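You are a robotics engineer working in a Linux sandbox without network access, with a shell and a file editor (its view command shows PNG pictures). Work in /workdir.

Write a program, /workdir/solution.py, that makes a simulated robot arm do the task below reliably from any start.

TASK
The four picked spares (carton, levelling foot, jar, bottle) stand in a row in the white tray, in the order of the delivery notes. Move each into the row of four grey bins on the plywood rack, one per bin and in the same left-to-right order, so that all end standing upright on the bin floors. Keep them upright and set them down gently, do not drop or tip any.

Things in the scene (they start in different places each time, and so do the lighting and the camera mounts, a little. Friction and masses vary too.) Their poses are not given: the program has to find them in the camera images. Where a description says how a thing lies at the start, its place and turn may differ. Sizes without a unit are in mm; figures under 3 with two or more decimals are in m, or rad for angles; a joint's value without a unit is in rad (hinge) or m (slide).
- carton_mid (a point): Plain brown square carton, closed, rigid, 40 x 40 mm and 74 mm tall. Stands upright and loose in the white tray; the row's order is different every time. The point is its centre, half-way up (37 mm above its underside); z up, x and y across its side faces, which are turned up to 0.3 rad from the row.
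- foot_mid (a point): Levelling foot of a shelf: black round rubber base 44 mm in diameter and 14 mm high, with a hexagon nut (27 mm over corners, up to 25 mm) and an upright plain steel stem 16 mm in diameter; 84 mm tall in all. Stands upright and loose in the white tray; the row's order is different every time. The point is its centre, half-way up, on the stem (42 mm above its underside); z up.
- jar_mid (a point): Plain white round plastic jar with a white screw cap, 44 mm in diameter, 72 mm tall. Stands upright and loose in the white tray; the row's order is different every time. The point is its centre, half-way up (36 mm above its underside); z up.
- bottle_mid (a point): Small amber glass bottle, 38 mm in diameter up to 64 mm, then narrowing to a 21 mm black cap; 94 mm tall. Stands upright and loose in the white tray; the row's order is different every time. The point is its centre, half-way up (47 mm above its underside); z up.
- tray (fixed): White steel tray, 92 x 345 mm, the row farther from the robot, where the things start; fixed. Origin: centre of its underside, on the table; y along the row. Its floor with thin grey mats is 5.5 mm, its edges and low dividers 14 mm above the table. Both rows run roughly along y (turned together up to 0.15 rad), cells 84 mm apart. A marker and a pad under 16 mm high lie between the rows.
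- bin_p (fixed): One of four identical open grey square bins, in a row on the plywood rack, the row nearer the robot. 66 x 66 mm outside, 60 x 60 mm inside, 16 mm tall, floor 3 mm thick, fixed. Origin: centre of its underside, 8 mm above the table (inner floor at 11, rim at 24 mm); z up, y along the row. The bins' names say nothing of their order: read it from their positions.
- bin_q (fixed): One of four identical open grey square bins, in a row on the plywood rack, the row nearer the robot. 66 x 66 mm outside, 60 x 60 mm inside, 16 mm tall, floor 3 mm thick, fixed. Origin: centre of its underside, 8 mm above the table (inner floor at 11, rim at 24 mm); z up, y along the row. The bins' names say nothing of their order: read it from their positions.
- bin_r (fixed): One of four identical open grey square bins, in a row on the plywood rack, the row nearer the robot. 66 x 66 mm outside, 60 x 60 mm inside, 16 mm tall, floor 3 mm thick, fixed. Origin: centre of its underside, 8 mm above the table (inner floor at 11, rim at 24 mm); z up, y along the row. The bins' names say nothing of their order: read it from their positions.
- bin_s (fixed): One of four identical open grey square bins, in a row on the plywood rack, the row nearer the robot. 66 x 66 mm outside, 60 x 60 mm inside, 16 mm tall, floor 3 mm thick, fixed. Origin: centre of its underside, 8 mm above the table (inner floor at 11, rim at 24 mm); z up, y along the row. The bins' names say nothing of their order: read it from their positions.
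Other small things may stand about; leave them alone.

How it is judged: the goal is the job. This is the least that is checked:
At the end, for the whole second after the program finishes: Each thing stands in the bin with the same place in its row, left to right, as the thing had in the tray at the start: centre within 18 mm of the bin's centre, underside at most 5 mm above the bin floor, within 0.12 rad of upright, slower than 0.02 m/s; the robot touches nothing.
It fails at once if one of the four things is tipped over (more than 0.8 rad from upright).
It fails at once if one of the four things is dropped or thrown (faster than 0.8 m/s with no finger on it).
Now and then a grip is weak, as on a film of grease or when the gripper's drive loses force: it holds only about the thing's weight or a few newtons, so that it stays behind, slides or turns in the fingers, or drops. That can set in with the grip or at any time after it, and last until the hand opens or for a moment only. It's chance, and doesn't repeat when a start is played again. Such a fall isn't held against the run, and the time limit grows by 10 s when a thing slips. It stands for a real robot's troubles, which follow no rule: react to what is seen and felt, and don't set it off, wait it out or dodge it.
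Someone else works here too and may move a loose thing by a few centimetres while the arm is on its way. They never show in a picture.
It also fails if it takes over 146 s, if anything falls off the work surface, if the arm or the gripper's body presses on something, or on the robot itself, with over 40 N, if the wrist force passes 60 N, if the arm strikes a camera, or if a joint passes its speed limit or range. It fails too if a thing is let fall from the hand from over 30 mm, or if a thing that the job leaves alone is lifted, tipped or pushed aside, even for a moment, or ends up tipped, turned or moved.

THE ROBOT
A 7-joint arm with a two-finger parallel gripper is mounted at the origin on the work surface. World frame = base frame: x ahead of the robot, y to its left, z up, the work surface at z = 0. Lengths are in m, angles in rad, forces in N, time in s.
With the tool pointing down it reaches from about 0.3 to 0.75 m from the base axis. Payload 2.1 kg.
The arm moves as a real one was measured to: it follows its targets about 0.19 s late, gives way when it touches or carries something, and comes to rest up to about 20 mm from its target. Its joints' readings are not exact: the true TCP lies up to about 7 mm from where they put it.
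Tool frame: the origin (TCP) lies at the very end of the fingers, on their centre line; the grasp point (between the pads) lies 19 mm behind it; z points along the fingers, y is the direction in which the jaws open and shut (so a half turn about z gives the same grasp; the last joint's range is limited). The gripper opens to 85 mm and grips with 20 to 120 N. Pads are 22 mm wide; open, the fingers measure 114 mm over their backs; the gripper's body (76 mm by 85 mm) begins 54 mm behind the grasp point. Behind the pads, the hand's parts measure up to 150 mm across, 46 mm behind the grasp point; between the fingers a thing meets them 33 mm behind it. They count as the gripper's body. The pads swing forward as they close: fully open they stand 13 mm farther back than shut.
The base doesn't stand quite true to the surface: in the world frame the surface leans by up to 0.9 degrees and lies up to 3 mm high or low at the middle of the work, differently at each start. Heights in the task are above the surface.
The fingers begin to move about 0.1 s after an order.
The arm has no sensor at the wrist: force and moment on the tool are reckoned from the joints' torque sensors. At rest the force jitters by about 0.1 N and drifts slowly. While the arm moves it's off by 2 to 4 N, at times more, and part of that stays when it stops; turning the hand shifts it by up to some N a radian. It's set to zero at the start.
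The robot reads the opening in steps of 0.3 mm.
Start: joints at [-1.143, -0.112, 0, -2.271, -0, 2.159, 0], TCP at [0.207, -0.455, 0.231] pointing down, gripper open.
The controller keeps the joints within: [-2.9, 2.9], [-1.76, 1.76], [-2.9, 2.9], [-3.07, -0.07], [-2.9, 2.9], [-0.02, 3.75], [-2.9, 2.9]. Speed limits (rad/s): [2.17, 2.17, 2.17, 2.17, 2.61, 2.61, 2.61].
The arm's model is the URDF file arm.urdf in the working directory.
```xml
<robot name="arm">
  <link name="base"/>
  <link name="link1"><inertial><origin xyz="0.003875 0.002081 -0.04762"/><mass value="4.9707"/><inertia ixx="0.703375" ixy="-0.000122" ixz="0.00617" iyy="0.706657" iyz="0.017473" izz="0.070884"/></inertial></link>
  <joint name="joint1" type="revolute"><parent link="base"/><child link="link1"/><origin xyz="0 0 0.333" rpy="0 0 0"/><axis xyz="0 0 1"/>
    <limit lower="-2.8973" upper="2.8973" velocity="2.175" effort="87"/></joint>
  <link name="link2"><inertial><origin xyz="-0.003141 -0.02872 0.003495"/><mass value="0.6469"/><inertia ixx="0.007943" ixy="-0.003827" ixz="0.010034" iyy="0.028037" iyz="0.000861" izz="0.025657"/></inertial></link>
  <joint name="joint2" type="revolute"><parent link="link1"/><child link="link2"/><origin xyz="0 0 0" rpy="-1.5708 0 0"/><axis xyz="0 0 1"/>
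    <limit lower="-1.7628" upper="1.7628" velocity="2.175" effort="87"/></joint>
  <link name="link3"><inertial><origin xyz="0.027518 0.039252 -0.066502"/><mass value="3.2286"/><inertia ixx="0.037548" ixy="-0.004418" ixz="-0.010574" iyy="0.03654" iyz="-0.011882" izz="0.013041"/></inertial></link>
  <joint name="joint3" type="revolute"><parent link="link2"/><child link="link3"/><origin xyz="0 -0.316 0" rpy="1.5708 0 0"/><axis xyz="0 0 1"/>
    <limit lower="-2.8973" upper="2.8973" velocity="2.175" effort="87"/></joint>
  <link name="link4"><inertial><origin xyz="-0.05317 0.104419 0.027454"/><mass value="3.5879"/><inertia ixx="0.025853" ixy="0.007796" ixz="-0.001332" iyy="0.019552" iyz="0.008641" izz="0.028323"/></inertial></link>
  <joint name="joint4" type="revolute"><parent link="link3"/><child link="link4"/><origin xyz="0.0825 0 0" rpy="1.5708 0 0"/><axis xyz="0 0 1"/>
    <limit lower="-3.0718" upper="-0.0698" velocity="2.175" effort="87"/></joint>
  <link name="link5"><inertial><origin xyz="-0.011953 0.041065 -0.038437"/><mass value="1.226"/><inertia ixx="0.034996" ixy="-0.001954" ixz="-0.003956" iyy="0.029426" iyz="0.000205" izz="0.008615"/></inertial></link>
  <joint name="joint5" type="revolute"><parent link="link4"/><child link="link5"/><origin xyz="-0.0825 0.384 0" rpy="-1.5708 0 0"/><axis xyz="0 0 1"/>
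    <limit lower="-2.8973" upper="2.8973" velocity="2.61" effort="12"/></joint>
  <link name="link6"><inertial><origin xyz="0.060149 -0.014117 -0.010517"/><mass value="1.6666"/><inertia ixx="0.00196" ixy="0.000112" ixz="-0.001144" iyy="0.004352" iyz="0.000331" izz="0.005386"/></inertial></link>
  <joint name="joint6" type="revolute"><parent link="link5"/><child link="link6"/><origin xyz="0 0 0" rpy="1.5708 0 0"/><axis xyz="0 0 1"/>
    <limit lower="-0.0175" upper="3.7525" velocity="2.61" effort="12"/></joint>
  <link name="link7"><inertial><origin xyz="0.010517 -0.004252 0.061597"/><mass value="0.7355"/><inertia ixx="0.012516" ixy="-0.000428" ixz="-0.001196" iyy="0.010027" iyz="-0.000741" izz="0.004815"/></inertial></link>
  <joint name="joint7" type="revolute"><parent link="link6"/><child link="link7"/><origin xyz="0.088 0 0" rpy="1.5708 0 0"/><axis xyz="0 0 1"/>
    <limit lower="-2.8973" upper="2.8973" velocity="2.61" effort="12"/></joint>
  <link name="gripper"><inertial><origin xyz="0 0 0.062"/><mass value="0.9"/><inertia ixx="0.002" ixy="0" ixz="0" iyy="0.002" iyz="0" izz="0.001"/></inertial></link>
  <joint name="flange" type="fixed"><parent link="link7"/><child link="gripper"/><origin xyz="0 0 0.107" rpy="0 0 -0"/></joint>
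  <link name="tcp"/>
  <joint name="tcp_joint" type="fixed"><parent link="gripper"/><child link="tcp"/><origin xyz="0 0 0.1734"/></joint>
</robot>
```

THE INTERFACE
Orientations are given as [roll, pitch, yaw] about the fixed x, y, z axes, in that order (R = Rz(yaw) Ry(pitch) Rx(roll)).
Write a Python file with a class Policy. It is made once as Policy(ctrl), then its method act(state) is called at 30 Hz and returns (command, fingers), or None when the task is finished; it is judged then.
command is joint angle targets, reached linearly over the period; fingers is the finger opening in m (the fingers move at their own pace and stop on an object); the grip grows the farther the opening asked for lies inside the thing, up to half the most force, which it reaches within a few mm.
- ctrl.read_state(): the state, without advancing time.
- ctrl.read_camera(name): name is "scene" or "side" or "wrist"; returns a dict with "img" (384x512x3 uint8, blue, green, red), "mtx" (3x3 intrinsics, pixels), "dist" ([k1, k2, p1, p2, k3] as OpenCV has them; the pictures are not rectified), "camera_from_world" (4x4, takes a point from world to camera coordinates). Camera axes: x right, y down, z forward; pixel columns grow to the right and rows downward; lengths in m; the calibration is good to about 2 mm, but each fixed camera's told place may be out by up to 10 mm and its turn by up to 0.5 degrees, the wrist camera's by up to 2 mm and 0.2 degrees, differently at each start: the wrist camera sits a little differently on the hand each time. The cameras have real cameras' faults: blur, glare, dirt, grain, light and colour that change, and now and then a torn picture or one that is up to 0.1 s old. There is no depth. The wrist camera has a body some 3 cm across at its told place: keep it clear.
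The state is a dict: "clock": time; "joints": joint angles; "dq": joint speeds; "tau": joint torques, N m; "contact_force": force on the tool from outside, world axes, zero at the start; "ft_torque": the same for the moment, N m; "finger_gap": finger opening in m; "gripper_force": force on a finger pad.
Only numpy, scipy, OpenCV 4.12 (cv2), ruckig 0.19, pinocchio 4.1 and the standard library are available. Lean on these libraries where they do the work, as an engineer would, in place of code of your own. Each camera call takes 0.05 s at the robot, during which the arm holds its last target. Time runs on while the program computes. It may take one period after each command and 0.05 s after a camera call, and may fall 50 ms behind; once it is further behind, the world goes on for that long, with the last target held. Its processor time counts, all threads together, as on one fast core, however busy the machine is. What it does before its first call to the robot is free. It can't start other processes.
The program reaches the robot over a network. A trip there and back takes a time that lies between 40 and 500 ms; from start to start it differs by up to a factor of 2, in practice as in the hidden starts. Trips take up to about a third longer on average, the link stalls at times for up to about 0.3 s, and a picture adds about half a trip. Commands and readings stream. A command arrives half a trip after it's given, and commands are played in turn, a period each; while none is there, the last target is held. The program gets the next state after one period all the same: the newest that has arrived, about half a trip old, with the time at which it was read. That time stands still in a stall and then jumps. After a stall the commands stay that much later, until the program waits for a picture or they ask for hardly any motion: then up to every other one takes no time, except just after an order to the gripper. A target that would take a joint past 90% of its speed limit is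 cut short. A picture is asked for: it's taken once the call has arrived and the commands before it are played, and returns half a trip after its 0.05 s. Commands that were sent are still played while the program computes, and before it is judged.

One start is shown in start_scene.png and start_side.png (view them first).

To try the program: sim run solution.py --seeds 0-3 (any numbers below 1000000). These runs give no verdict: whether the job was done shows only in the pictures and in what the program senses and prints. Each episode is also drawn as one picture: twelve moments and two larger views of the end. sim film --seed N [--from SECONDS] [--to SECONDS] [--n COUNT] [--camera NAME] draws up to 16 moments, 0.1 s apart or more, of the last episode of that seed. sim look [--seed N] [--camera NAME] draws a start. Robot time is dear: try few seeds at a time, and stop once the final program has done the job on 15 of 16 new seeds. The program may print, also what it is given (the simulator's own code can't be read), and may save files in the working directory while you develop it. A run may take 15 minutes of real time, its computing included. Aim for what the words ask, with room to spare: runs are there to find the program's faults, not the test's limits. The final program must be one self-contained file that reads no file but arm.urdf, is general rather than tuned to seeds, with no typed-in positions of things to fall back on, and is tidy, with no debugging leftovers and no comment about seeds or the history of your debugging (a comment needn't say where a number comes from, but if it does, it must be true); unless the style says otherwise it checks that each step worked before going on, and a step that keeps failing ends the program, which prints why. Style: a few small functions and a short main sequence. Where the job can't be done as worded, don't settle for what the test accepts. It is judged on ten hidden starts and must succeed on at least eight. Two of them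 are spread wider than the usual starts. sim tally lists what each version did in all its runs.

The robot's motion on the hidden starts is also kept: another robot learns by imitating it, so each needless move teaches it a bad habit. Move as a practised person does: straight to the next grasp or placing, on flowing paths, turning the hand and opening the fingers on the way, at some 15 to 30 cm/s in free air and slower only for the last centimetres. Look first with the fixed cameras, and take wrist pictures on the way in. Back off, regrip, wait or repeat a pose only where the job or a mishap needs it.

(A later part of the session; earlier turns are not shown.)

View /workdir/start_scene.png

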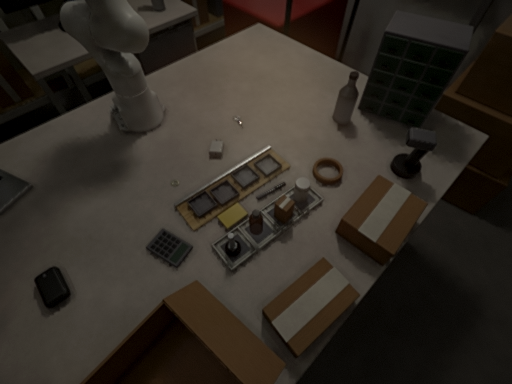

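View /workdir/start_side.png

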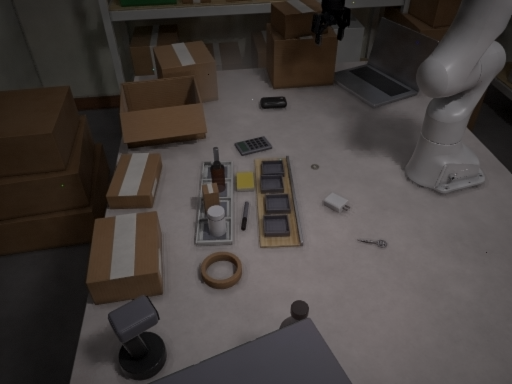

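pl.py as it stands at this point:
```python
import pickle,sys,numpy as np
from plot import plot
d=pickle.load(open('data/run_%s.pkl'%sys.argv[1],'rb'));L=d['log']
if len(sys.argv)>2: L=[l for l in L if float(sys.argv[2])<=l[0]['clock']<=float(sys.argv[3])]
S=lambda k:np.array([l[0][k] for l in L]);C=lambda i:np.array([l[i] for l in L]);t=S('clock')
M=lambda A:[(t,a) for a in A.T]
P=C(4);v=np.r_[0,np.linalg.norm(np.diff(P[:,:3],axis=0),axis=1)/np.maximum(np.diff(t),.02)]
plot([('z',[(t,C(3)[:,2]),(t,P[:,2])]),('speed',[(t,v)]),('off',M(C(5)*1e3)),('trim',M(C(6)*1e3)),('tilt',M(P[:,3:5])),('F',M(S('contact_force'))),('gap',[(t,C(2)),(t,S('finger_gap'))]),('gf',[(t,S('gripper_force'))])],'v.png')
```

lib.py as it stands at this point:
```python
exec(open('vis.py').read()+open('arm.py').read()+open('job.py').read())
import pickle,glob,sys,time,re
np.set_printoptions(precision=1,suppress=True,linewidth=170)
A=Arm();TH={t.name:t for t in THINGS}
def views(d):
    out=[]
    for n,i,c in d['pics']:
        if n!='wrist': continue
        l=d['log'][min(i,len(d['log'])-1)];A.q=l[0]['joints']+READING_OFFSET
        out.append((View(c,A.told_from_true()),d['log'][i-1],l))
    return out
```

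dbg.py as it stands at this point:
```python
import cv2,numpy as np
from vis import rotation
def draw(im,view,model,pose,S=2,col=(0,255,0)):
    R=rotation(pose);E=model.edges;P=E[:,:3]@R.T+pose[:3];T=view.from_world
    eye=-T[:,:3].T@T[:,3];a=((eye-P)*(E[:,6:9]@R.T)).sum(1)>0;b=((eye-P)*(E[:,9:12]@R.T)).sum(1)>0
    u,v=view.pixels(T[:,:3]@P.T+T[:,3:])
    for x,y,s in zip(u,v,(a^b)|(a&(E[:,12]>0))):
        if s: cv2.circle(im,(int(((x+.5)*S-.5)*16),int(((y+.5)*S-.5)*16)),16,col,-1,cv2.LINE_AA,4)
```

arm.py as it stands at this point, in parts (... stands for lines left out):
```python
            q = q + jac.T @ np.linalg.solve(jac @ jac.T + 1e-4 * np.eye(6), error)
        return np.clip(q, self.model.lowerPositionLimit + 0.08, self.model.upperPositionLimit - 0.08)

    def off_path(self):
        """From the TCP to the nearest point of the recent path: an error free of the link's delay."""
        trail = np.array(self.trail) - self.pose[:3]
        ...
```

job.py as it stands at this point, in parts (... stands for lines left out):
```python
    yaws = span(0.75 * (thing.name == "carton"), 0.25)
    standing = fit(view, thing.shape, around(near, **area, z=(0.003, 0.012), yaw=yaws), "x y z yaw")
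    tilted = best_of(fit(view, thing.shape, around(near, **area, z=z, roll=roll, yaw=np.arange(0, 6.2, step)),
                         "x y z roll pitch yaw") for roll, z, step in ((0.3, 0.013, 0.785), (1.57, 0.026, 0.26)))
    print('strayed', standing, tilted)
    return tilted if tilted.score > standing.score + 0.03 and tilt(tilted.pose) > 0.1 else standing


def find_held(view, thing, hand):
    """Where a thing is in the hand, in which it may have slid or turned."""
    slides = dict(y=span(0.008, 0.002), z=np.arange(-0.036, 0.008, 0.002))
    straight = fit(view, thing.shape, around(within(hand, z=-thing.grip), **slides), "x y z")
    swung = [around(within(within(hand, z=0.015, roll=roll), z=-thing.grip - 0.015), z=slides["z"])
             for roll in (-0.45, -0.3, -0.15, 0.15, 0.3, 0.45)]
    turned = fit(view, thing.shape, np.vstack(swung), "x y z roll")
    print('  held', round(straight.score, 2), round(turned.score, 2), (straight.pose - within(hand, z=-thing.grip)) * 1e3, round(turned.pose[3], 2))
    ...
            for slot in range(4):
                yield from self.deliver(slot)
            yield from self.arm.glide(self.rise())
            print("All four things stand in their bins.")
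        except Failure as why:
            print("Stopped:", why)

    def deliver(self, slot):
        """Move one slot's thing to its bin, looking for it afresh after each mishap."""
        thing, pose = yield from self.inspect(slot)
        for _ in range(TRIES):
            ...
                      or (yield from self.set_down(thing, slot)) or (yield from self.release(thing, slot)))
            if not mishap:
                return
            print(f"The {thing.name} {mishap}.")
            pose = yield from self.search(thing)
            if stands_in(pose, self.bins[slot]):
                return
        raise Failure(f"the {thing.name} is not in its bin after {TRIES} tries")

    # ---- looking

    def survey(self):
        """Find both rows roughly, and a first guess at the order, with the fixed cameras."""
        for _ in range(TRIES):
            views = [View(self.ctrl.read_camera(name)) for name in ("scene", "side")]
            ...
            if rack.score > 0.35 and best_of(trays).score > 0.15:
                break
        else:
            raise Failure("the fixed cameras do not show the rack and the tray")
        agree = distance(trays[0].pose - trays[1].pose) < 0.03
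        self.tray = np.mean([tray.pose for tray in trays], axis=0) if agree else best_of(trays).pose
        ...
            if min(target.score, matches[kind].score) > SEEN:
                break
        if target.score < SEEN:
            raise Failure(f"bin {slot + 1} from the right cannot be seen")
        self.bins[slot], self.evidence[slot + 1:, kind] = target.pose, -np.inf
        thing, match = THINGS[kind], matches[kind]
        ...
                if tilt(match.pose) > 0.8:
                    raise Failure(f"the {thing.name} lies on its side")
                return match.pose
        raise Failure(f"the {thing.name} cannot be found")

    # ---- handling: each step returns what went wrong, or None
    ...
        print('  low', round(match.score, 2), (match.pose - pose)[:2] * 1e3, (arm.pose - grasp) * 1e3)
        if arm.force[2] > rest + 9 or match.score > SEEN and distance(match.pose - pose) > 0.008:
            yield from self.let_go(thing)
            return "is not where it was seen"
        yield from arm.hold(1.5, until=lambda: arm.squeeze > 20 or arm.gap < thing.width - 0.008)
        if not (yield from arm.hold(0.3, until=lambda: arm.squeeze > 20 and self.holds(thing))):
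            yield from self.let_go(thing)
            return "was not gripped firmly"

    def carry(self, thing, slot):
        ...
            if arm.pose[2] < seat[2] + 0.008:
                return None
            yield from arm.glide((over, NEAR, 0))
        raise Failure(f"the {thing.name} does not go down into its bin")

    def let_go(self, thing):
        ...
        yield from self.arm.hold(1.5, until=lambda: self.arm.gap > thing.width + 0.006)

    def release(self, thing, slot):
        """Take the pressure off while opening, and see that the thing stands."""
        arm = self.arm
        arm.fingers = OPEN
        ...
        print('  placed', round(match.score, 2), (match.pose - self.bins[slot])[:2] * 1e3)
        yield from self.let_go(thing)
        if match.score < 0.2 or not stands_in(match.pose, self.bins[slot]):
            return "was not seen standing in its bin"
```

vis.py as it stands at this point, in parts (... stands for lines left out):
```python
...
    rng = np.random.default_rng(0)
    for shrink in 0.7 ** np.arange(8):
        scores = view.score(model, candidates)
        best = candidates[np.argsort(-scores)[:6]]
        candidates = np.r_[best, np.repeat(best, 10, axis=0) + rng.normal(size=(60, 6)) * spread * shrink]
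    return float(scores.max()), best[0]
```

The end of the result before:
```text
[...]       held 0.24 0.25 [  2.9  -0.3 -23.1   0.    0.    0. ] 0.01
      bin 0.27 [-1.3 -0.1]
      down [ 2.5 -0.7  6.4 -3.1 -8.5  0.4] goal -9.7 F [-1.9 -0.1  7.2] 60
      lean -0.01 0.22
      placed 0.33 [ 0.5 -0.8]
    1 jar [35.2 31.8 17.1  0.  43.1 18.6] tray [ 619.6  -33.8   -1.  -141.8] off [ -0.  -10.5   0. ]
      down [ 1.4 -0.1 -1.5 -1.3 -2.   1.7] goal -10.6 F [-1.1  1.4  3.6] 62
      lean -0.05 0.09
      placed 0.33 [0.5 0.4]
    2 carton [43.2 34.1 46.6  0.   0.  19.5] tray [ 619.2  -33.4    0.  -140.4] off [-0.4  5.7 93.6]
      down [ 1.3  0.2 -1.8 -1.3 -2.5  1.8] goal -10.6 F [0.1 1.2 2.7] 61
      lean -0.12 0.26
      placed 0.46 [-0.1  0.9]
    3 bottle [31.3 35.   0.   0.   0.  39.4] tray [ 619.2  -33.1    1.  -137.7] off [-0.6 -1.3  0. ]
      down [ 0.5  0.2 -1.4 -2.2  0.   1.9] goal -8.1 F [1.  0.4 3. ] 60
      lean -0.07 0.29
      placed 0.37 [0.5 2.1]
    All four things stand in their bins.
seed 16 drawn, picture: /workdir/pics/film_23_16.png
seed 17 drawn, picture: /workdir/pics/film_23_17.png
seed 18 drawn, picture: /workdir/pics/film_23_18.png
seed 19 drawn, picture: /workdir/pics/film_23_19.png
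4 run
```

```bash
cd /workdir; python3 - <<'E'
import pickle,cv2,numpy as np
R=[]
for f,I in(('15977905453',(2,3,4)),('15978029180',(2,3,4)),('15977964021',(2,3,4)),('15977911083',(1,2,3))):
    d=pickle.load(open('data/run_%s.pkl'%f,'rb'));R.append(np.hstack([d['pics'][2+i][2]['img'] for i in I]))
cv2.imwrite('v0.png',np.vstack(R))
E
python3 pl.py 15977911083 3 17; sim tally
```

View /workdir/v0.png

View /workdir/v.png

```text
version 1, grab.py: 2 runs, on seeds 0-1; peak wrist force 0 N, highest fall 0 mm, largest shift of a thing to be left alone 0 mm
version 2, survey.py: 4 runs, on seeds 2-5; peak wrist force 2 N, highest fall 0 mm, largest shift of a thing to be left alone 0 mm
version 3, dev.py: 3 runs, on seeds 6-8; peak wrist force 22 N, highest fall 0 mm, largest shift of a thing to be left alone 0 mm
version 4, dev.py: 4 runs, on seeds 6-9; peak wrist force 8 N, highest fall 16 mm, largest shift of a thing to be left alone 0 mm
version 5, dev.py: 6 runs, on seeds 10-15; peak wrist force 16 N, highest fall 0 mm, largest shift of a thing to be left alone 0 mm
version 6, devdrop.py: 4 runs, on seeds 16-19; peak wrist force 12 N, highest fall 19 mm, largest shift of a thing to be left alone 0 mm
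The program as it stands hasn't run.
```

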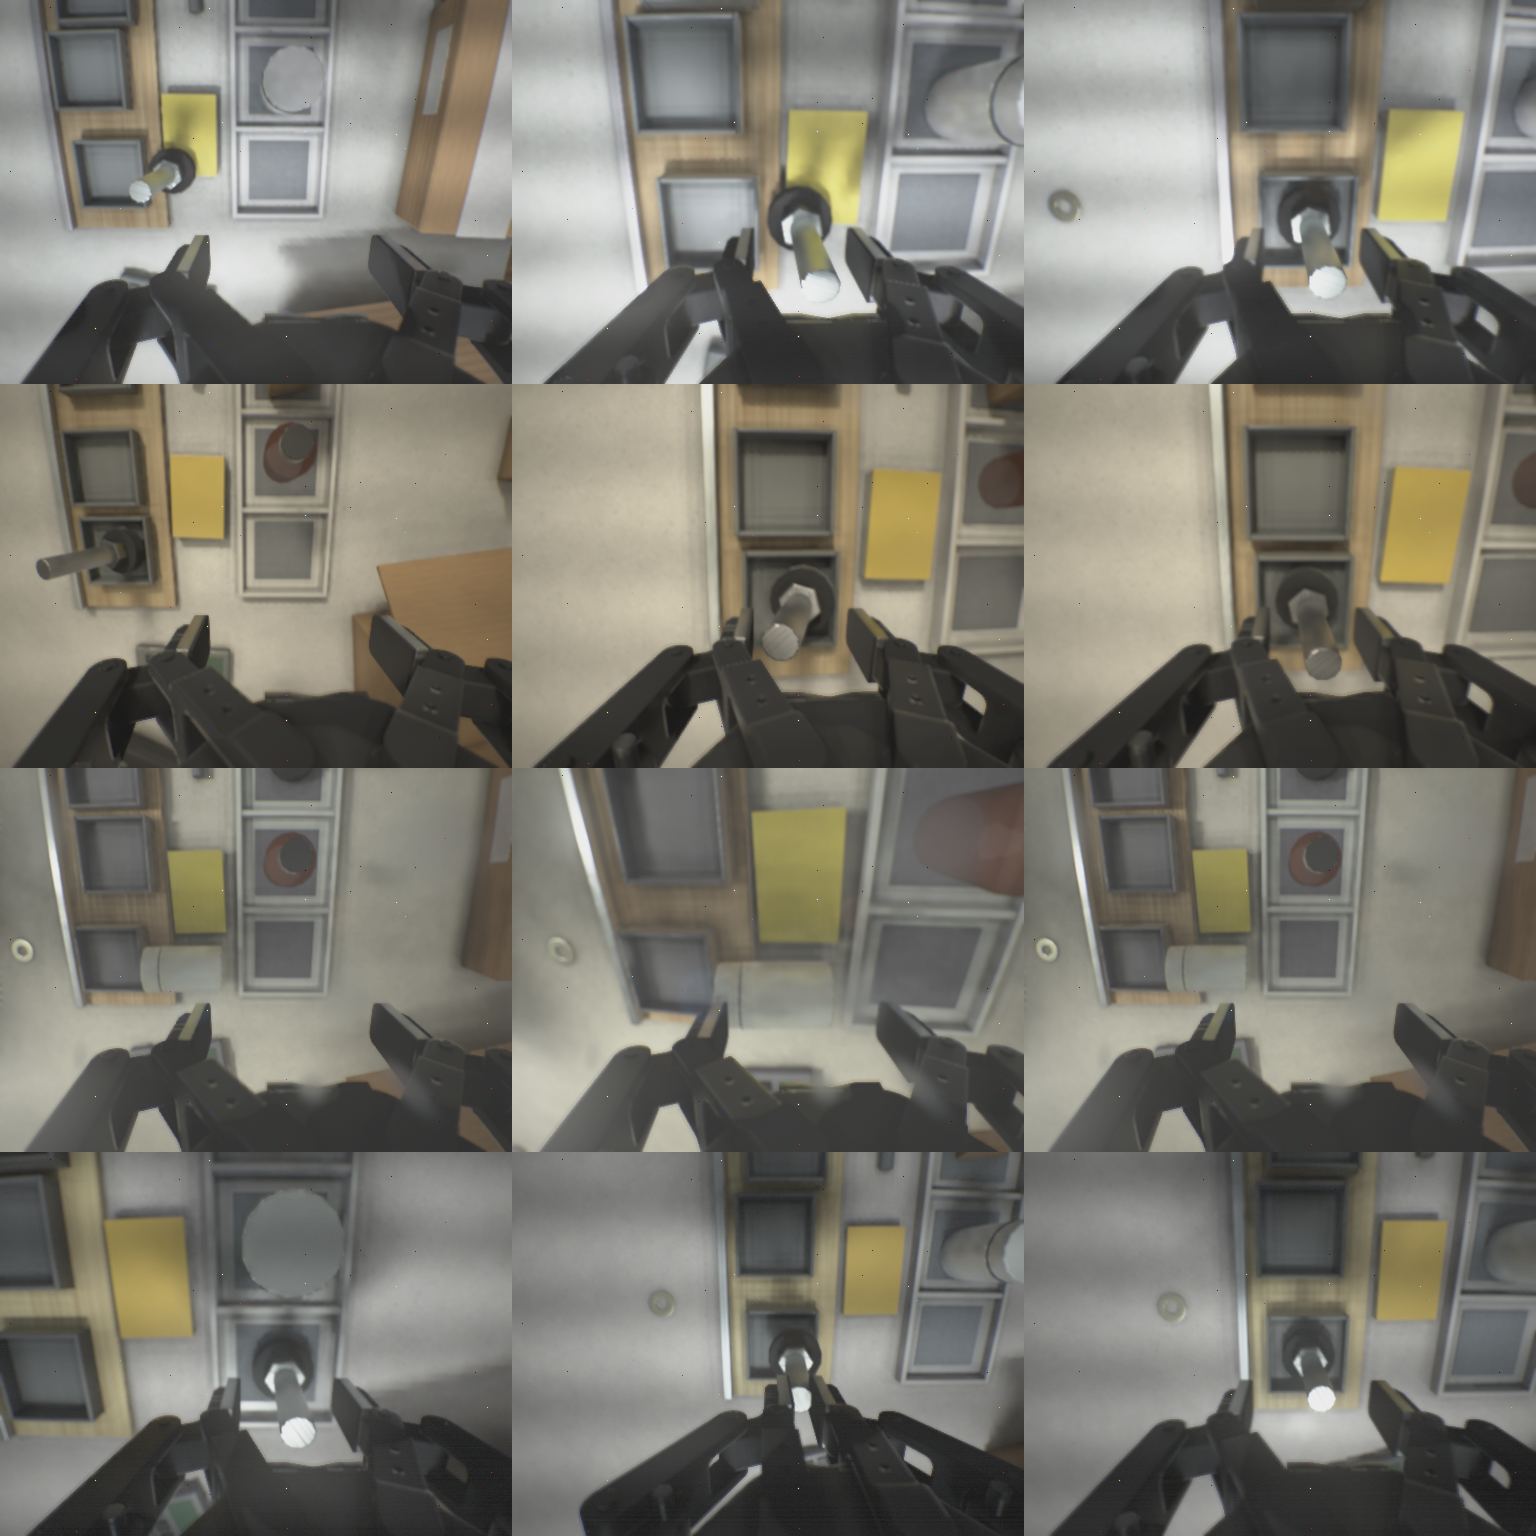

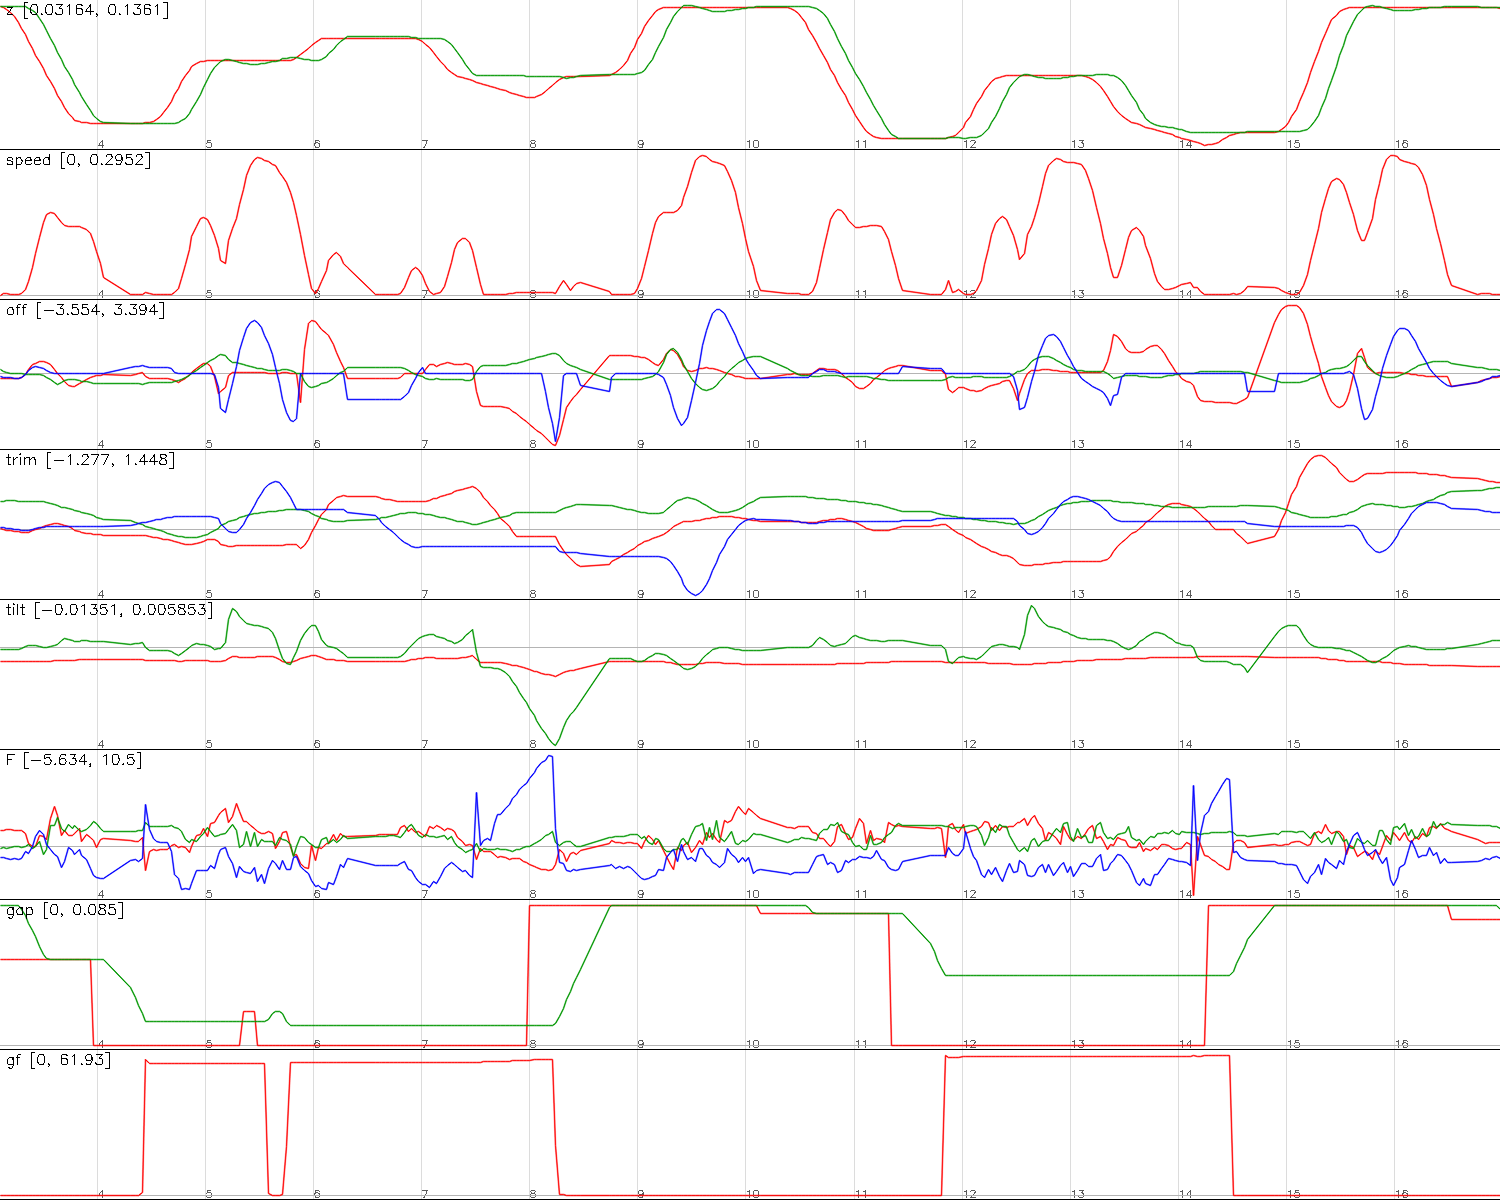

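```bash
cd /workdir; python3 - <<'E'
def sub(a,b):
    global s
    assert a in s,a
    s=s.replace(a,b)
s=open('vis.py').read()
sub("cylinder(0.044, 0, 0.058, 0, DARKER)","cylinder(0.044, 0, 0.058, 0)")
sub("[spots(WHITE, 0.016, 0.070, n=8)]","[spots(WHITE, 0.016, 0.070, n=6), spots(WHITE, 0.016, 0.012)]")
sub("    def scores(",'''    def fade_unchanged(self, before):
        """Weaken the edges that an earlier view from nearly the same place also shows."""
        table_to_pixels = [v.camera["mtx"] @ v.from_world[:, [0, 1, 3]] for v in (self, before)]
        old = cv2.warpPerspective(before.slopes, table_to_pixels[0] @ np.linalg.inv(table_to_pixels[1]),
                                  self.slopes.shape[1::-1])
        change, total = (cv2.blur(x.sum(-1), (5, 5)) for x in ((self.slopes - old) ** 2, self.slopes ** 2 + old ** 2))
        self.slopes *= np.minimum(1, change / (total + 1e-6))[..., None]

    def scores(''')
sub('''    return np.r_[frame.translation, pin.rpy.matrixToRpy(frame.rotation)]''','''    """The yaw is given within the turn that the last joint covers."""
    roll, pitch, yaw = pin.rpy.matrixToRpy(frame.rotation)
    return np.r_[frame.translation, roll, pitch, (yaw + np.pi / 2) % (2 * np.pi) - np.pi / 2]''')
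sub('''def within(pose, x=0.0, y=0.0, z=0.0, roll=0.0, yaw=0.0):''','''def within(pose, x=0.0, y=0.0, z=0.0, roll=0.0, pitch=0.0, yaw=0.0):''')
sub("[x, y, z, roll, 0, yaw])))\n",'''[x, y, z, roll, pitch, yaw])))


def relative(pose, other):
    """The other pose in this pose's own axes."""
    return as_pose(as_frame(pose).inverse() * as_frame(other))
''')
s='''"""Move the four spares from the tray into the bins, keeping their order.

The fixed cameras find the two rows. A wrist picture above each slot then places the thing and its
bin, by fitting their outlines and colours. The thing is gripped from above, carried low, lowered
until the bin's floor is felt, and checked in a picture as the hand opens.
"""
'''+s
open('vis.py','w').write(s)
s=open('arm.py').read()
sub("    def off_path",'''    def reaches(self, pose):
        q = self.q
        for goal in np.linspace(self.goal, pose, 20):
            q = self.solve(goal[:3], rotation(goal) @ self.TOOL, q)
        return np.linalg.norm(self.placement(q).translation - pose[:3]) < 0.005

    def off_path''')
sub("[1, 1, 1, 0.15, 0.15, 0.15]","[1, 1, 1, 0.25, 0.25, 0.2]");sub("a radian counting as 15 cm","a radian counting as 20 to 25 cm")
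open('arm.py','w').write(s)
E
cat > job.py <<'E'


# ---------------------------------------------------------------- the job

ROW_GAP = 0.165                            # from the rack to the middle of the search for the tray
LOOK_HEIGHT, CARRY_HEIGHT = 0.135, 0.052   # of the TCP; of a carried thing's underside
CLEAR, FAINT = 0.27, 0.17                  # scores: enough to find a thing; to confirm it where expected
HEADINGS = np.arange(24) * np.pi / 12
TRIES = 4


class Failure(Exception):
    pass


def find_bin(view, near, reach):
    return fit(view, BIN, around(near, x=span(reach), y=span(reach)), "x y")


def find_standing(view, thing, near, reach):
    square = thing.name == "carton"
    poses = around(near, x=span(reach), y=span(reach), yaw=span(0.5 * square, 0.25))
    return fit(view, thing.shape, poses, "x y yaw" if square else "x y")


def or_leaning(view, thing, standing):
    """The match of a standing thing, unless leaning near there explains the picture clearly better."""
    poses = around(standing.pose, x=span(0.02, 0.004), y=span(0.02, 0.004), z=0.006, roll=0.27, yaw=HEADINGS[::3])
    leaning = fit(view, thing.shape, poses, "x y roll yaw")
    print('  lean', round(leaning.score - standing.score, 2), round(tilt(leaning.pose), 2))
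    return leaning if leaning.score > standing.score + 0.05 and tilt(leaning.pose) > 0.12 else standing


def find_strayed(view, thing, near):
    """Search widely for a thing that may stand, lean on an edge or lie."""
    def find(free, **offsets):
        return fit(view, thing.shape, around(near, x=span(0.16, 0.004), y=span(0.08, 0.004), **offsets), free, 30)

    every_axis = " ".join(AXES)
    standing = find("x y z yaw", z=(0.003, 0.012), yaw=span(0.75 * (thing.name == "carton"), 0.25))
    tilted = best_of([find(every_axis, z=0.015, roll=(0.2, 0.4), yaw=HEADINGS[::3]),
                      find(every_axis, z=0.028, roll=(1.25, 1.6), yaw=HEADINGS)])
    print('  strayed', round(standing.score, 2), standing.pose * 1e3, round(tilted.score, 2), tilted.pose * 1e3)
    return tilted if tilted.score > standing.score + 0.02 and tilt(tilted.pose) > 0.1 else standing


def find_held(view, thing, expected):
    """Where a thing is in the hand, in which it may have slid or turned."""
    slides, pivot = np.arange(-0.04, 0.008, 0.002), thing.grip + 0.015
    straight = fit(view, thing.shape, around(expected, x=span(0.002, 0.002), z=slides), "x z")
    swung = [around(within(within(expected, z=pivot, roll=roll), z=-pivot), y=span(0.006), z=slides)
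             for roll in span(0.45, 0.15)]
    turned = fit(view, thing.shape, np.vstack(swung), "x y z roll")
    print('  held', round(straight.score, 2), round(turned.score, 2), (straight.pose - expected) * 1e3, (turned.pose - expected) * 1e3)
    return turned if turned.score > straight.score + 0.06 else straight


def grasp_for(thing, pose, row_yaw):
    """The thing's pose, renamed by its symmetry to suit the hand, and the hand's pose on it."""
    lying = tilt(pose) > 0.8
    toward = rotation(pose).T @ (UP if lying else [-np.sin(row_yaw), np.cos(row_yaw), 0])
    spin = np.arctan2(-toward[0], toward[1])
    pose = within(pose, yaw=np.round(spin / (np.pi / 2)) * np.pi / 2 if thing.name == "carton" else spin)
    if not lying:
        return pose, within(pose, z=thing.grip)
    # Held at this slant, the thing comes upright with the hand leaning over the bins that are still empty.
    grasp = within(within(pose, z=0.052, roll=-1.0), z=-0.011)
    return pose, grasp if 0 < grasp[5] < np.pi else within(grasp, yaw=np.pi)


def above(pose, other, tolerance):
    return np.linalg.norm((pose - other)[:2]) < tolerance


def at_height(pose, z):
    return shifted(pose, z=z - pose[2])


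def stands_in(pose, bin_pose):
    return tilt(pose) < 0.1 and above(pose, bin_pose, 0.016)


class Policy:
    def __init__(self, ctrl):
        self.ctrl, self.arm = ctrl, Arm()
        self.tray = self.bins = None       # poses; slots count from the robot's right
        self.evidence = np.zeros((4, 4))   # for each slot, of its holding each of THINGS
        self.before = None                 # the view of the slot before its thing was touched
        self.grip = None                   # the hand's pose in the held thing's axes
        self.job = self.main()

    def act(self, state):
        self.arm.sense(state)
        return next(self.job, None)

    def main(self):
        try:
            self.survey()
            for slot in range(4):
                yield from self.deliver(slot)
            yield from self.arm.glide(self.rise())
            print("All four things stand in their bins.")
        except Failure as why:
            print("Stopped:", why)

    def deliver(self, slot):
        """Move one slot's thing to its bin, looking for it afresh after each mishap."""
        thing, pose = yield from self.inspect(slot)
        for _ in range(TRIES):
            mishap = ((yield from self.pick(thing, pose))
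                      or (yield from self.carry(thing, slot))
                      or (yield from self.release(thing, slot)))
            if not mishap:
                return
            print(f"The {thing.name} {mishap}.")
            pose = yield from self.search(thing, slot)
            if stands_in(pose, self.bins[slot]):
                return
        raise Failure(f"the {thing.name} is not in its bin after {TRIES} tries")

    # ---- looking

    def survey(self):
        """Find both rows roughly, and a first guess at the order, with the fixed cameras."""
        for _ in range(TRIES):
            views = [View(self.ctrl.read_camera(name)) for name in ("scene", "side")]
            rack = find_rack(views)
            poses = around(rack.pose, x=ROW_GAP + span(0.036, 0.004), y=span(0.052, 0.004), yaw=span(0.05, 0.05))
            trays = [fit(view, TRAY, poses, "x y yaw") for view in views]
            print('  survey', round(rack.score, 2), [(round(t.score, 2), (t.pose - rack.pose)[[0, 1, 5]] * 1e3) for t in trays])
            if rack.score > 0.35 and best_of(trays).score > 0.12:
                break
        else:
            raise Failure("the fixed cameras do not show the rack and the tray")
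        agree = distance(trays[0].pose - trays[1].pose) < 0.035
        self.tray = np.mean([tray.pose for tray in trays], axis=0) if agree else best_of(trays).pose
        self.bins = around(np.r_[rack.pose[:5], self.tray[5]], y=CELLS)
        for slot, y in enumerate(CELLS):
            poses = around(trays[0].pose, x=span(0.015), y=y + span(0.015), z=TRAY_FLOOR)
            self.evidence[slot] = [0.5 * agree * views[0].scores(thing.shape, poses).max() for thing in THINGS]

    def cell(self, slot):
        return shifted(self.tray, y=CELLS[slot], z=TRAY_FLOOR)

    def look(self, settle=0.1):
        yield from self.arm.hold(settle)
        picture = self.ctrl.read_camera("wrist")
        self.arm.sense(self.ctrl.read_state())
        return View(picture, self.arm.told_from_true())

    def inspect(self, slot):
        """From above a slot, find the table's height, the bin and the thing: (thing, pose)."""
        yield from self.hover(slot)
        for _ in range(TRIES):
            view = yield from self.look()
            tray = fit(view, TRAY, around(self.tray, x=span(0.021), y=span(0.021)), "x y z yaw")
            if tray.score > FAINT:
                self.tray = at_height(tray.pose, 0.6 * tray.pose[2] + 0.4 * self.tray[2])
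            self.bins[:, 2:] = self.tray[2:]
            target = find_bin(view, self.bins[slot], 0.036)
            left = np.flatnonzero(np.isfinite(self.evidence[slot]))
            matches = {kind: find_standing(view, THINGS[kind], self.cell(slot), 0.042) for kind in left}
            self.evidence[slot, left] += [match.score for match in matches.values()]
            kind = linear_sum_assignment(-self.evidence[slot:])[1][0]
            print('  slot', slot, THINGS[kind].name, 100 * np.array([tray.score, target.score] + [m.score for m in matches.values()]), 'tray', tray.pose[[0, 1, 2, 5]] * 1e3, 'off', (matches[kind].pose - self.cell(slot))[[0, 1, 5]] * 1e3)
            if min(target.score, matches[kind].score) > CLEAR:
                break
        if target.score < FAINT:
            raise Failure(f"bin {slot + 1} from the right cannot be seen")
        self.bins[slot], self.evidence[slot + 1:, kind] = target.pose, -np.inf
        thing, found = THINGS[kind], matches[kind].score > CLEAR
        self.before = view if found else None
        return thing, matches[kind].pose if found else (yield from self.search(thing, slot))

    def search(self, thing, slot):
        """Find a thing after a mishap: in its cell if it stayed there, or else anywhere on its way."""
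        yield from self.hover(slot)
        for _ in range(TRIES):
            view = yield from self.look()
            match = or_leaning(view, thing, find_standing(view, thing, self.cell(slot), 0.03))
            if match.score > 0.36:
                return match.pose
            if self.before:
                view.fade_unchanged(self.before)
            stray = find_strayed(view, thing, shifted(self.tray, -0.1, CELLS[slot]))
            if match.score > CLEAR and stray.score < CLEAR:
                return match.pose
            if stray.score > FAINT:
                return stray.pose
        raise Failure(f"the {thing.name} cannot be found")

    def line_up(self, thing, slot):
        """Lift a little, and measure the grip and the bin again in one picture."""
        arm = self.arm
        yield from arm.glide((at_height(arm.goal, max(arm.pose[2], arm.goal[2]) + 0.015), NEAR, 0))
        view = yield from self.look()
        held = find_held(view, thing, as_pose(as_frame(arm.pose) * as_frame(self.grip).inverse()))
        target = find_bin(view, self.bins[slot], 0.015)
        print('  bin', round(target.score, 2), (target.pose - self.bins[slot])[:2] * 1e3)
        if held.score > FAINT:
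            self.grip = relative(held.pose, arm.pose)
        if target.score > FAINT:
            self.bins[slot] = target.pose

    # ---- moving

    def rise(self):
        """A leg straight up, which an upright hand may leave once its fingers are clear of the things."""
        goal = self.arm.goal
        return at_height(goal, max(goal[2], self.tray[2] + LOOK_HEIGHT)), FAST, 0.04 if tilt(goal) < 0.1 else 0.01

    def hover(self, slot):
        """Go over everything to above a slot, opening the hand and giving up height only near the end."""
        target = shifted(self.tray, -0.015, CELLS[slot] - 0.015, LOOK_HEIGHT)
        cruise = at_height(target, max(target[2], self.arm.goal[2] - 0.04))
        self.arm.fingers = OPEN
        yield from self.arm.glide(self.rise(), (cruise, FAST, 0.12), (target, FAST, 0))

    def let_go(self, thing):
        self.arm.fingers = min(OPEN, thing.width + 0.04)
        if not (yield from self.arm.hold(3.0, until=lambda: self.arm.gap > thing.width + 0.006)):
            raise Failure("the hand does not open")

    def seat(self, slot):
        """The hand's pose with the held thing standing in the middle of its bin."""
        return within(shifted(self.bins[slot], z=BIN_FLOOR), *self.grip)

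    # ---- handling: each step returns what went wrong, or None

    def pick(self, thing, pose):
        """Go down round the thing and close, checking in a picture meanwhile that it is still there."""
        arm = self.arm
        pose, grasp = grasp_for(thing, pose, self.tray[5])
        if not arm.reaches(grasp):
            raise Failure(f"the {thing.name} has come to rest where the hand cannot grip it")
        lying, blocked = tilt(pose) > 0.8, arm.force[2] + 9
        arm.fingers = thing.width + (0.018 if lying else 0.036)
        stopped = yield from arm.glide((within(grasp, z=arm.goal[2] - grasp[2]), FAST, 0.025), (grasp, NEAR, 0),
                                       until=lambda: arm.force[2] > blocked)
        arm.fingers = 0.0
        match = fit((yield from self.look()), thing.shape, around(pose, x=span(0.036), y=span(0.036)), "x y")
        seen = match.pose if match.score > CLEAR else pose
        print('  low', round(match.score, 2), (match.pose - pose)[:2] * 1e3, (arm.pose - grasp) * 1e3, arm.force)
        if not lying and (stopped or arm.force[2] > blocked or not above(seen, pose, 0.008)):
            yield from self.let_go(thing)
            return "is not where it was seen"
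        yield from arm.hold(1.5, until=lambda: arm.squeeze > 20 or arm.gap < thing.width - 0.008)
        if not (yield from arm.hold(0.4, until=lambda: arm.squeeze > 20 and -0.006 < arm.gap - thing.width < 0.003)):
            yield from self.let_go(thing)
            return "was not gripped firmly"
        self.grip = relative(seen, arm.pose if lying else grasp) * [0, 1, 1, 1, 0, 1]

    def carry(self, thing, slot):
        """Take the thing in one arc down to its bin's floor; if it slides or lands high, look and go on."""
        arm, start, seat = self.arm, self.arm.goal, self.seat(slot)
        lowest = seat[2] - 0.018
        height = max(start[2] + 0.04, seat[2] - BIN_FLOOR + CARRY_HEIGHT + 0.07 * tilt(seat))
        legs = [(at_height(start, height), FAST, 0.02), (at_height(seat, height), FAST, 0.015)]

        def weak_at_start():
            return arm.squeeze < 15 and above(arm.goal, start, 0.003) and not above(start, seat, 0.015)

        def landed():
            stalled = arm.goal[2] + 0.005 < arm.pose[2] < seat[2] + 0.005 and arm.sinking < 0.008
            return above(arm.pose, seat, 0.015) and arm.force[2] > (2.5 if stalled else 7)

        for _ in range(TRIES):
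            gap = arm.gap
            legs += [(shifted(seat, z=0.006), NEAR, 0.005), (at_height(seat, lowest), CREEP, 0)]
            yield from arm.glide(*legs, until=lambda: weak_at_start() or landed() or arm.gap < gap - 0.004, linger=0.6)
            print('  down', (arm.pose - seat) * 1e3, 'goal', round((arm.goal - seat)[2] * 1e3, 1), 'F', arm.force, round(arm.squeeze))
            if above(arm.pose, seat, 0.015) and arm.pose[2] < seat[2] + 0.008:
                return None
            if arm.gap < gap - 0.004:
                if (yield from arm.hold(0.7, until=lambda: arm.gap < 0.01)):
                    return "slipped out of the fingers"
            elif above(arm.goal, start, 0.012) and not above(start, seat, 0.015):
                yield from arm.glide((start, NEAR, 0), until=lambda: arm.gap < gap - 0.004 or arm.force[2] > 7)
                yield from self.let_go(thing)
                return "was held too weakly"
            yield from self.line_up(thing, slot)
            seat = self.seat(slot)
            height = max(arm.goal[2], seat[2] + 0.025)
            legs = [(at_height(arm.goal, height), NEAR, 0.005), (at_height(seat, height), NEAR, 0.005)]
        raise Failure(f"the {thing.name} does not go down into its bin")

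    def release(self, thing, slot):
        """Take the pressure off while opening, and see that the thing stands."""
        arm = self.arm
        arm.fingers = OPEN
        yield from arm.glide((at_height(arm.goal, arm.pose[2]), NEAR, 0))
        view = yield from self.look(settle=0)
        match = or_leaning(view, thing, find_standing(view, thing, shifted(self.bins[slot], z=BIN_FLOOR), 0.018))
        print('  placed', round(match.score, 2), (match.pose - self.bins[slot])[:2] * 1e3)
        yield from self.let_go(thing)
        if match.score < FAINT or not stands_in(match.pose, self.bins[slot]):
            return "was not seen standing in its bin"
E
python3 - <<'E'
s=open('/workdir/vis.py').read()
s=s.replace("def fit(view, model, candidates, free):","def fit(view, model, candidates, free, keep=6):").replace("np.argsort(-scores)[:6]","np.argsort(-scores)[:keep]").replace("size=(54, 6)","size=(9 * keep, 6)")
open('/workdir/vis.py','w').write(s)
E
cat > t4.py <<'E'
from lib import *
from dbg import draw
R=[]
for f,n,i in(('15977905453','foot',2),('15978029180','foot',2),('15977964021','jar',2),('15977964021','jar',4)):
    V=views(pickle.load(open('data/run_%s.pkl'%f,'rb')));v=V[i][0];v.fade_unchanged(V[0][0]);t=time.time()
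    m=find_strayed(v,TH[n],shifted(V[0][1][3],-.085,.015,-.135));print(time.time()-t)
    im=cv2.resize(v.camera['img'],None,fx=2,fy=2);draw(im,v,TH[n].shape,m.pose)
    e=cv2.resize(np.clip(np.linalg.norm(v.slopes,axis=2)*150,0,255).astype('u1'),None,fx=2,fy=2)
    R.append(np.hstack([im[200:520,:750],np.dstack([e]*3)[200:520,:750]]))
cv2.imwrite('v0.png',np.vstack(R))
E
python3 t4.py
```

View /workdir/v0.png

```text
  strayed 0.47 [ 568.1 -106.7    7.6   -0.    -0.   -41.8] 0.39 [ 567.3 -107.1   10.8  307.3 -104.8 2353.4]
2.844217300415039
Traceback (most recent call last):
  File "/workdir/t4.py", line 7, in <module>
    im=cv2.resize(v.camera['img'],None,fx=2,fy=2);draw(im,v,TH[n].shape,m.pose)
                                                  ~~~~^^^^^^^^^^^^^^^^^^^^^^^^^
  File "/workdir/dbg.py", line 7, in draw
    for x,y,s in zip(u,v,(a^b)|(a&(E[:,12]>0))):
                                   ~^^^^^^
IndexError: index 12 is out of bounds for axis 1 with size 12
```

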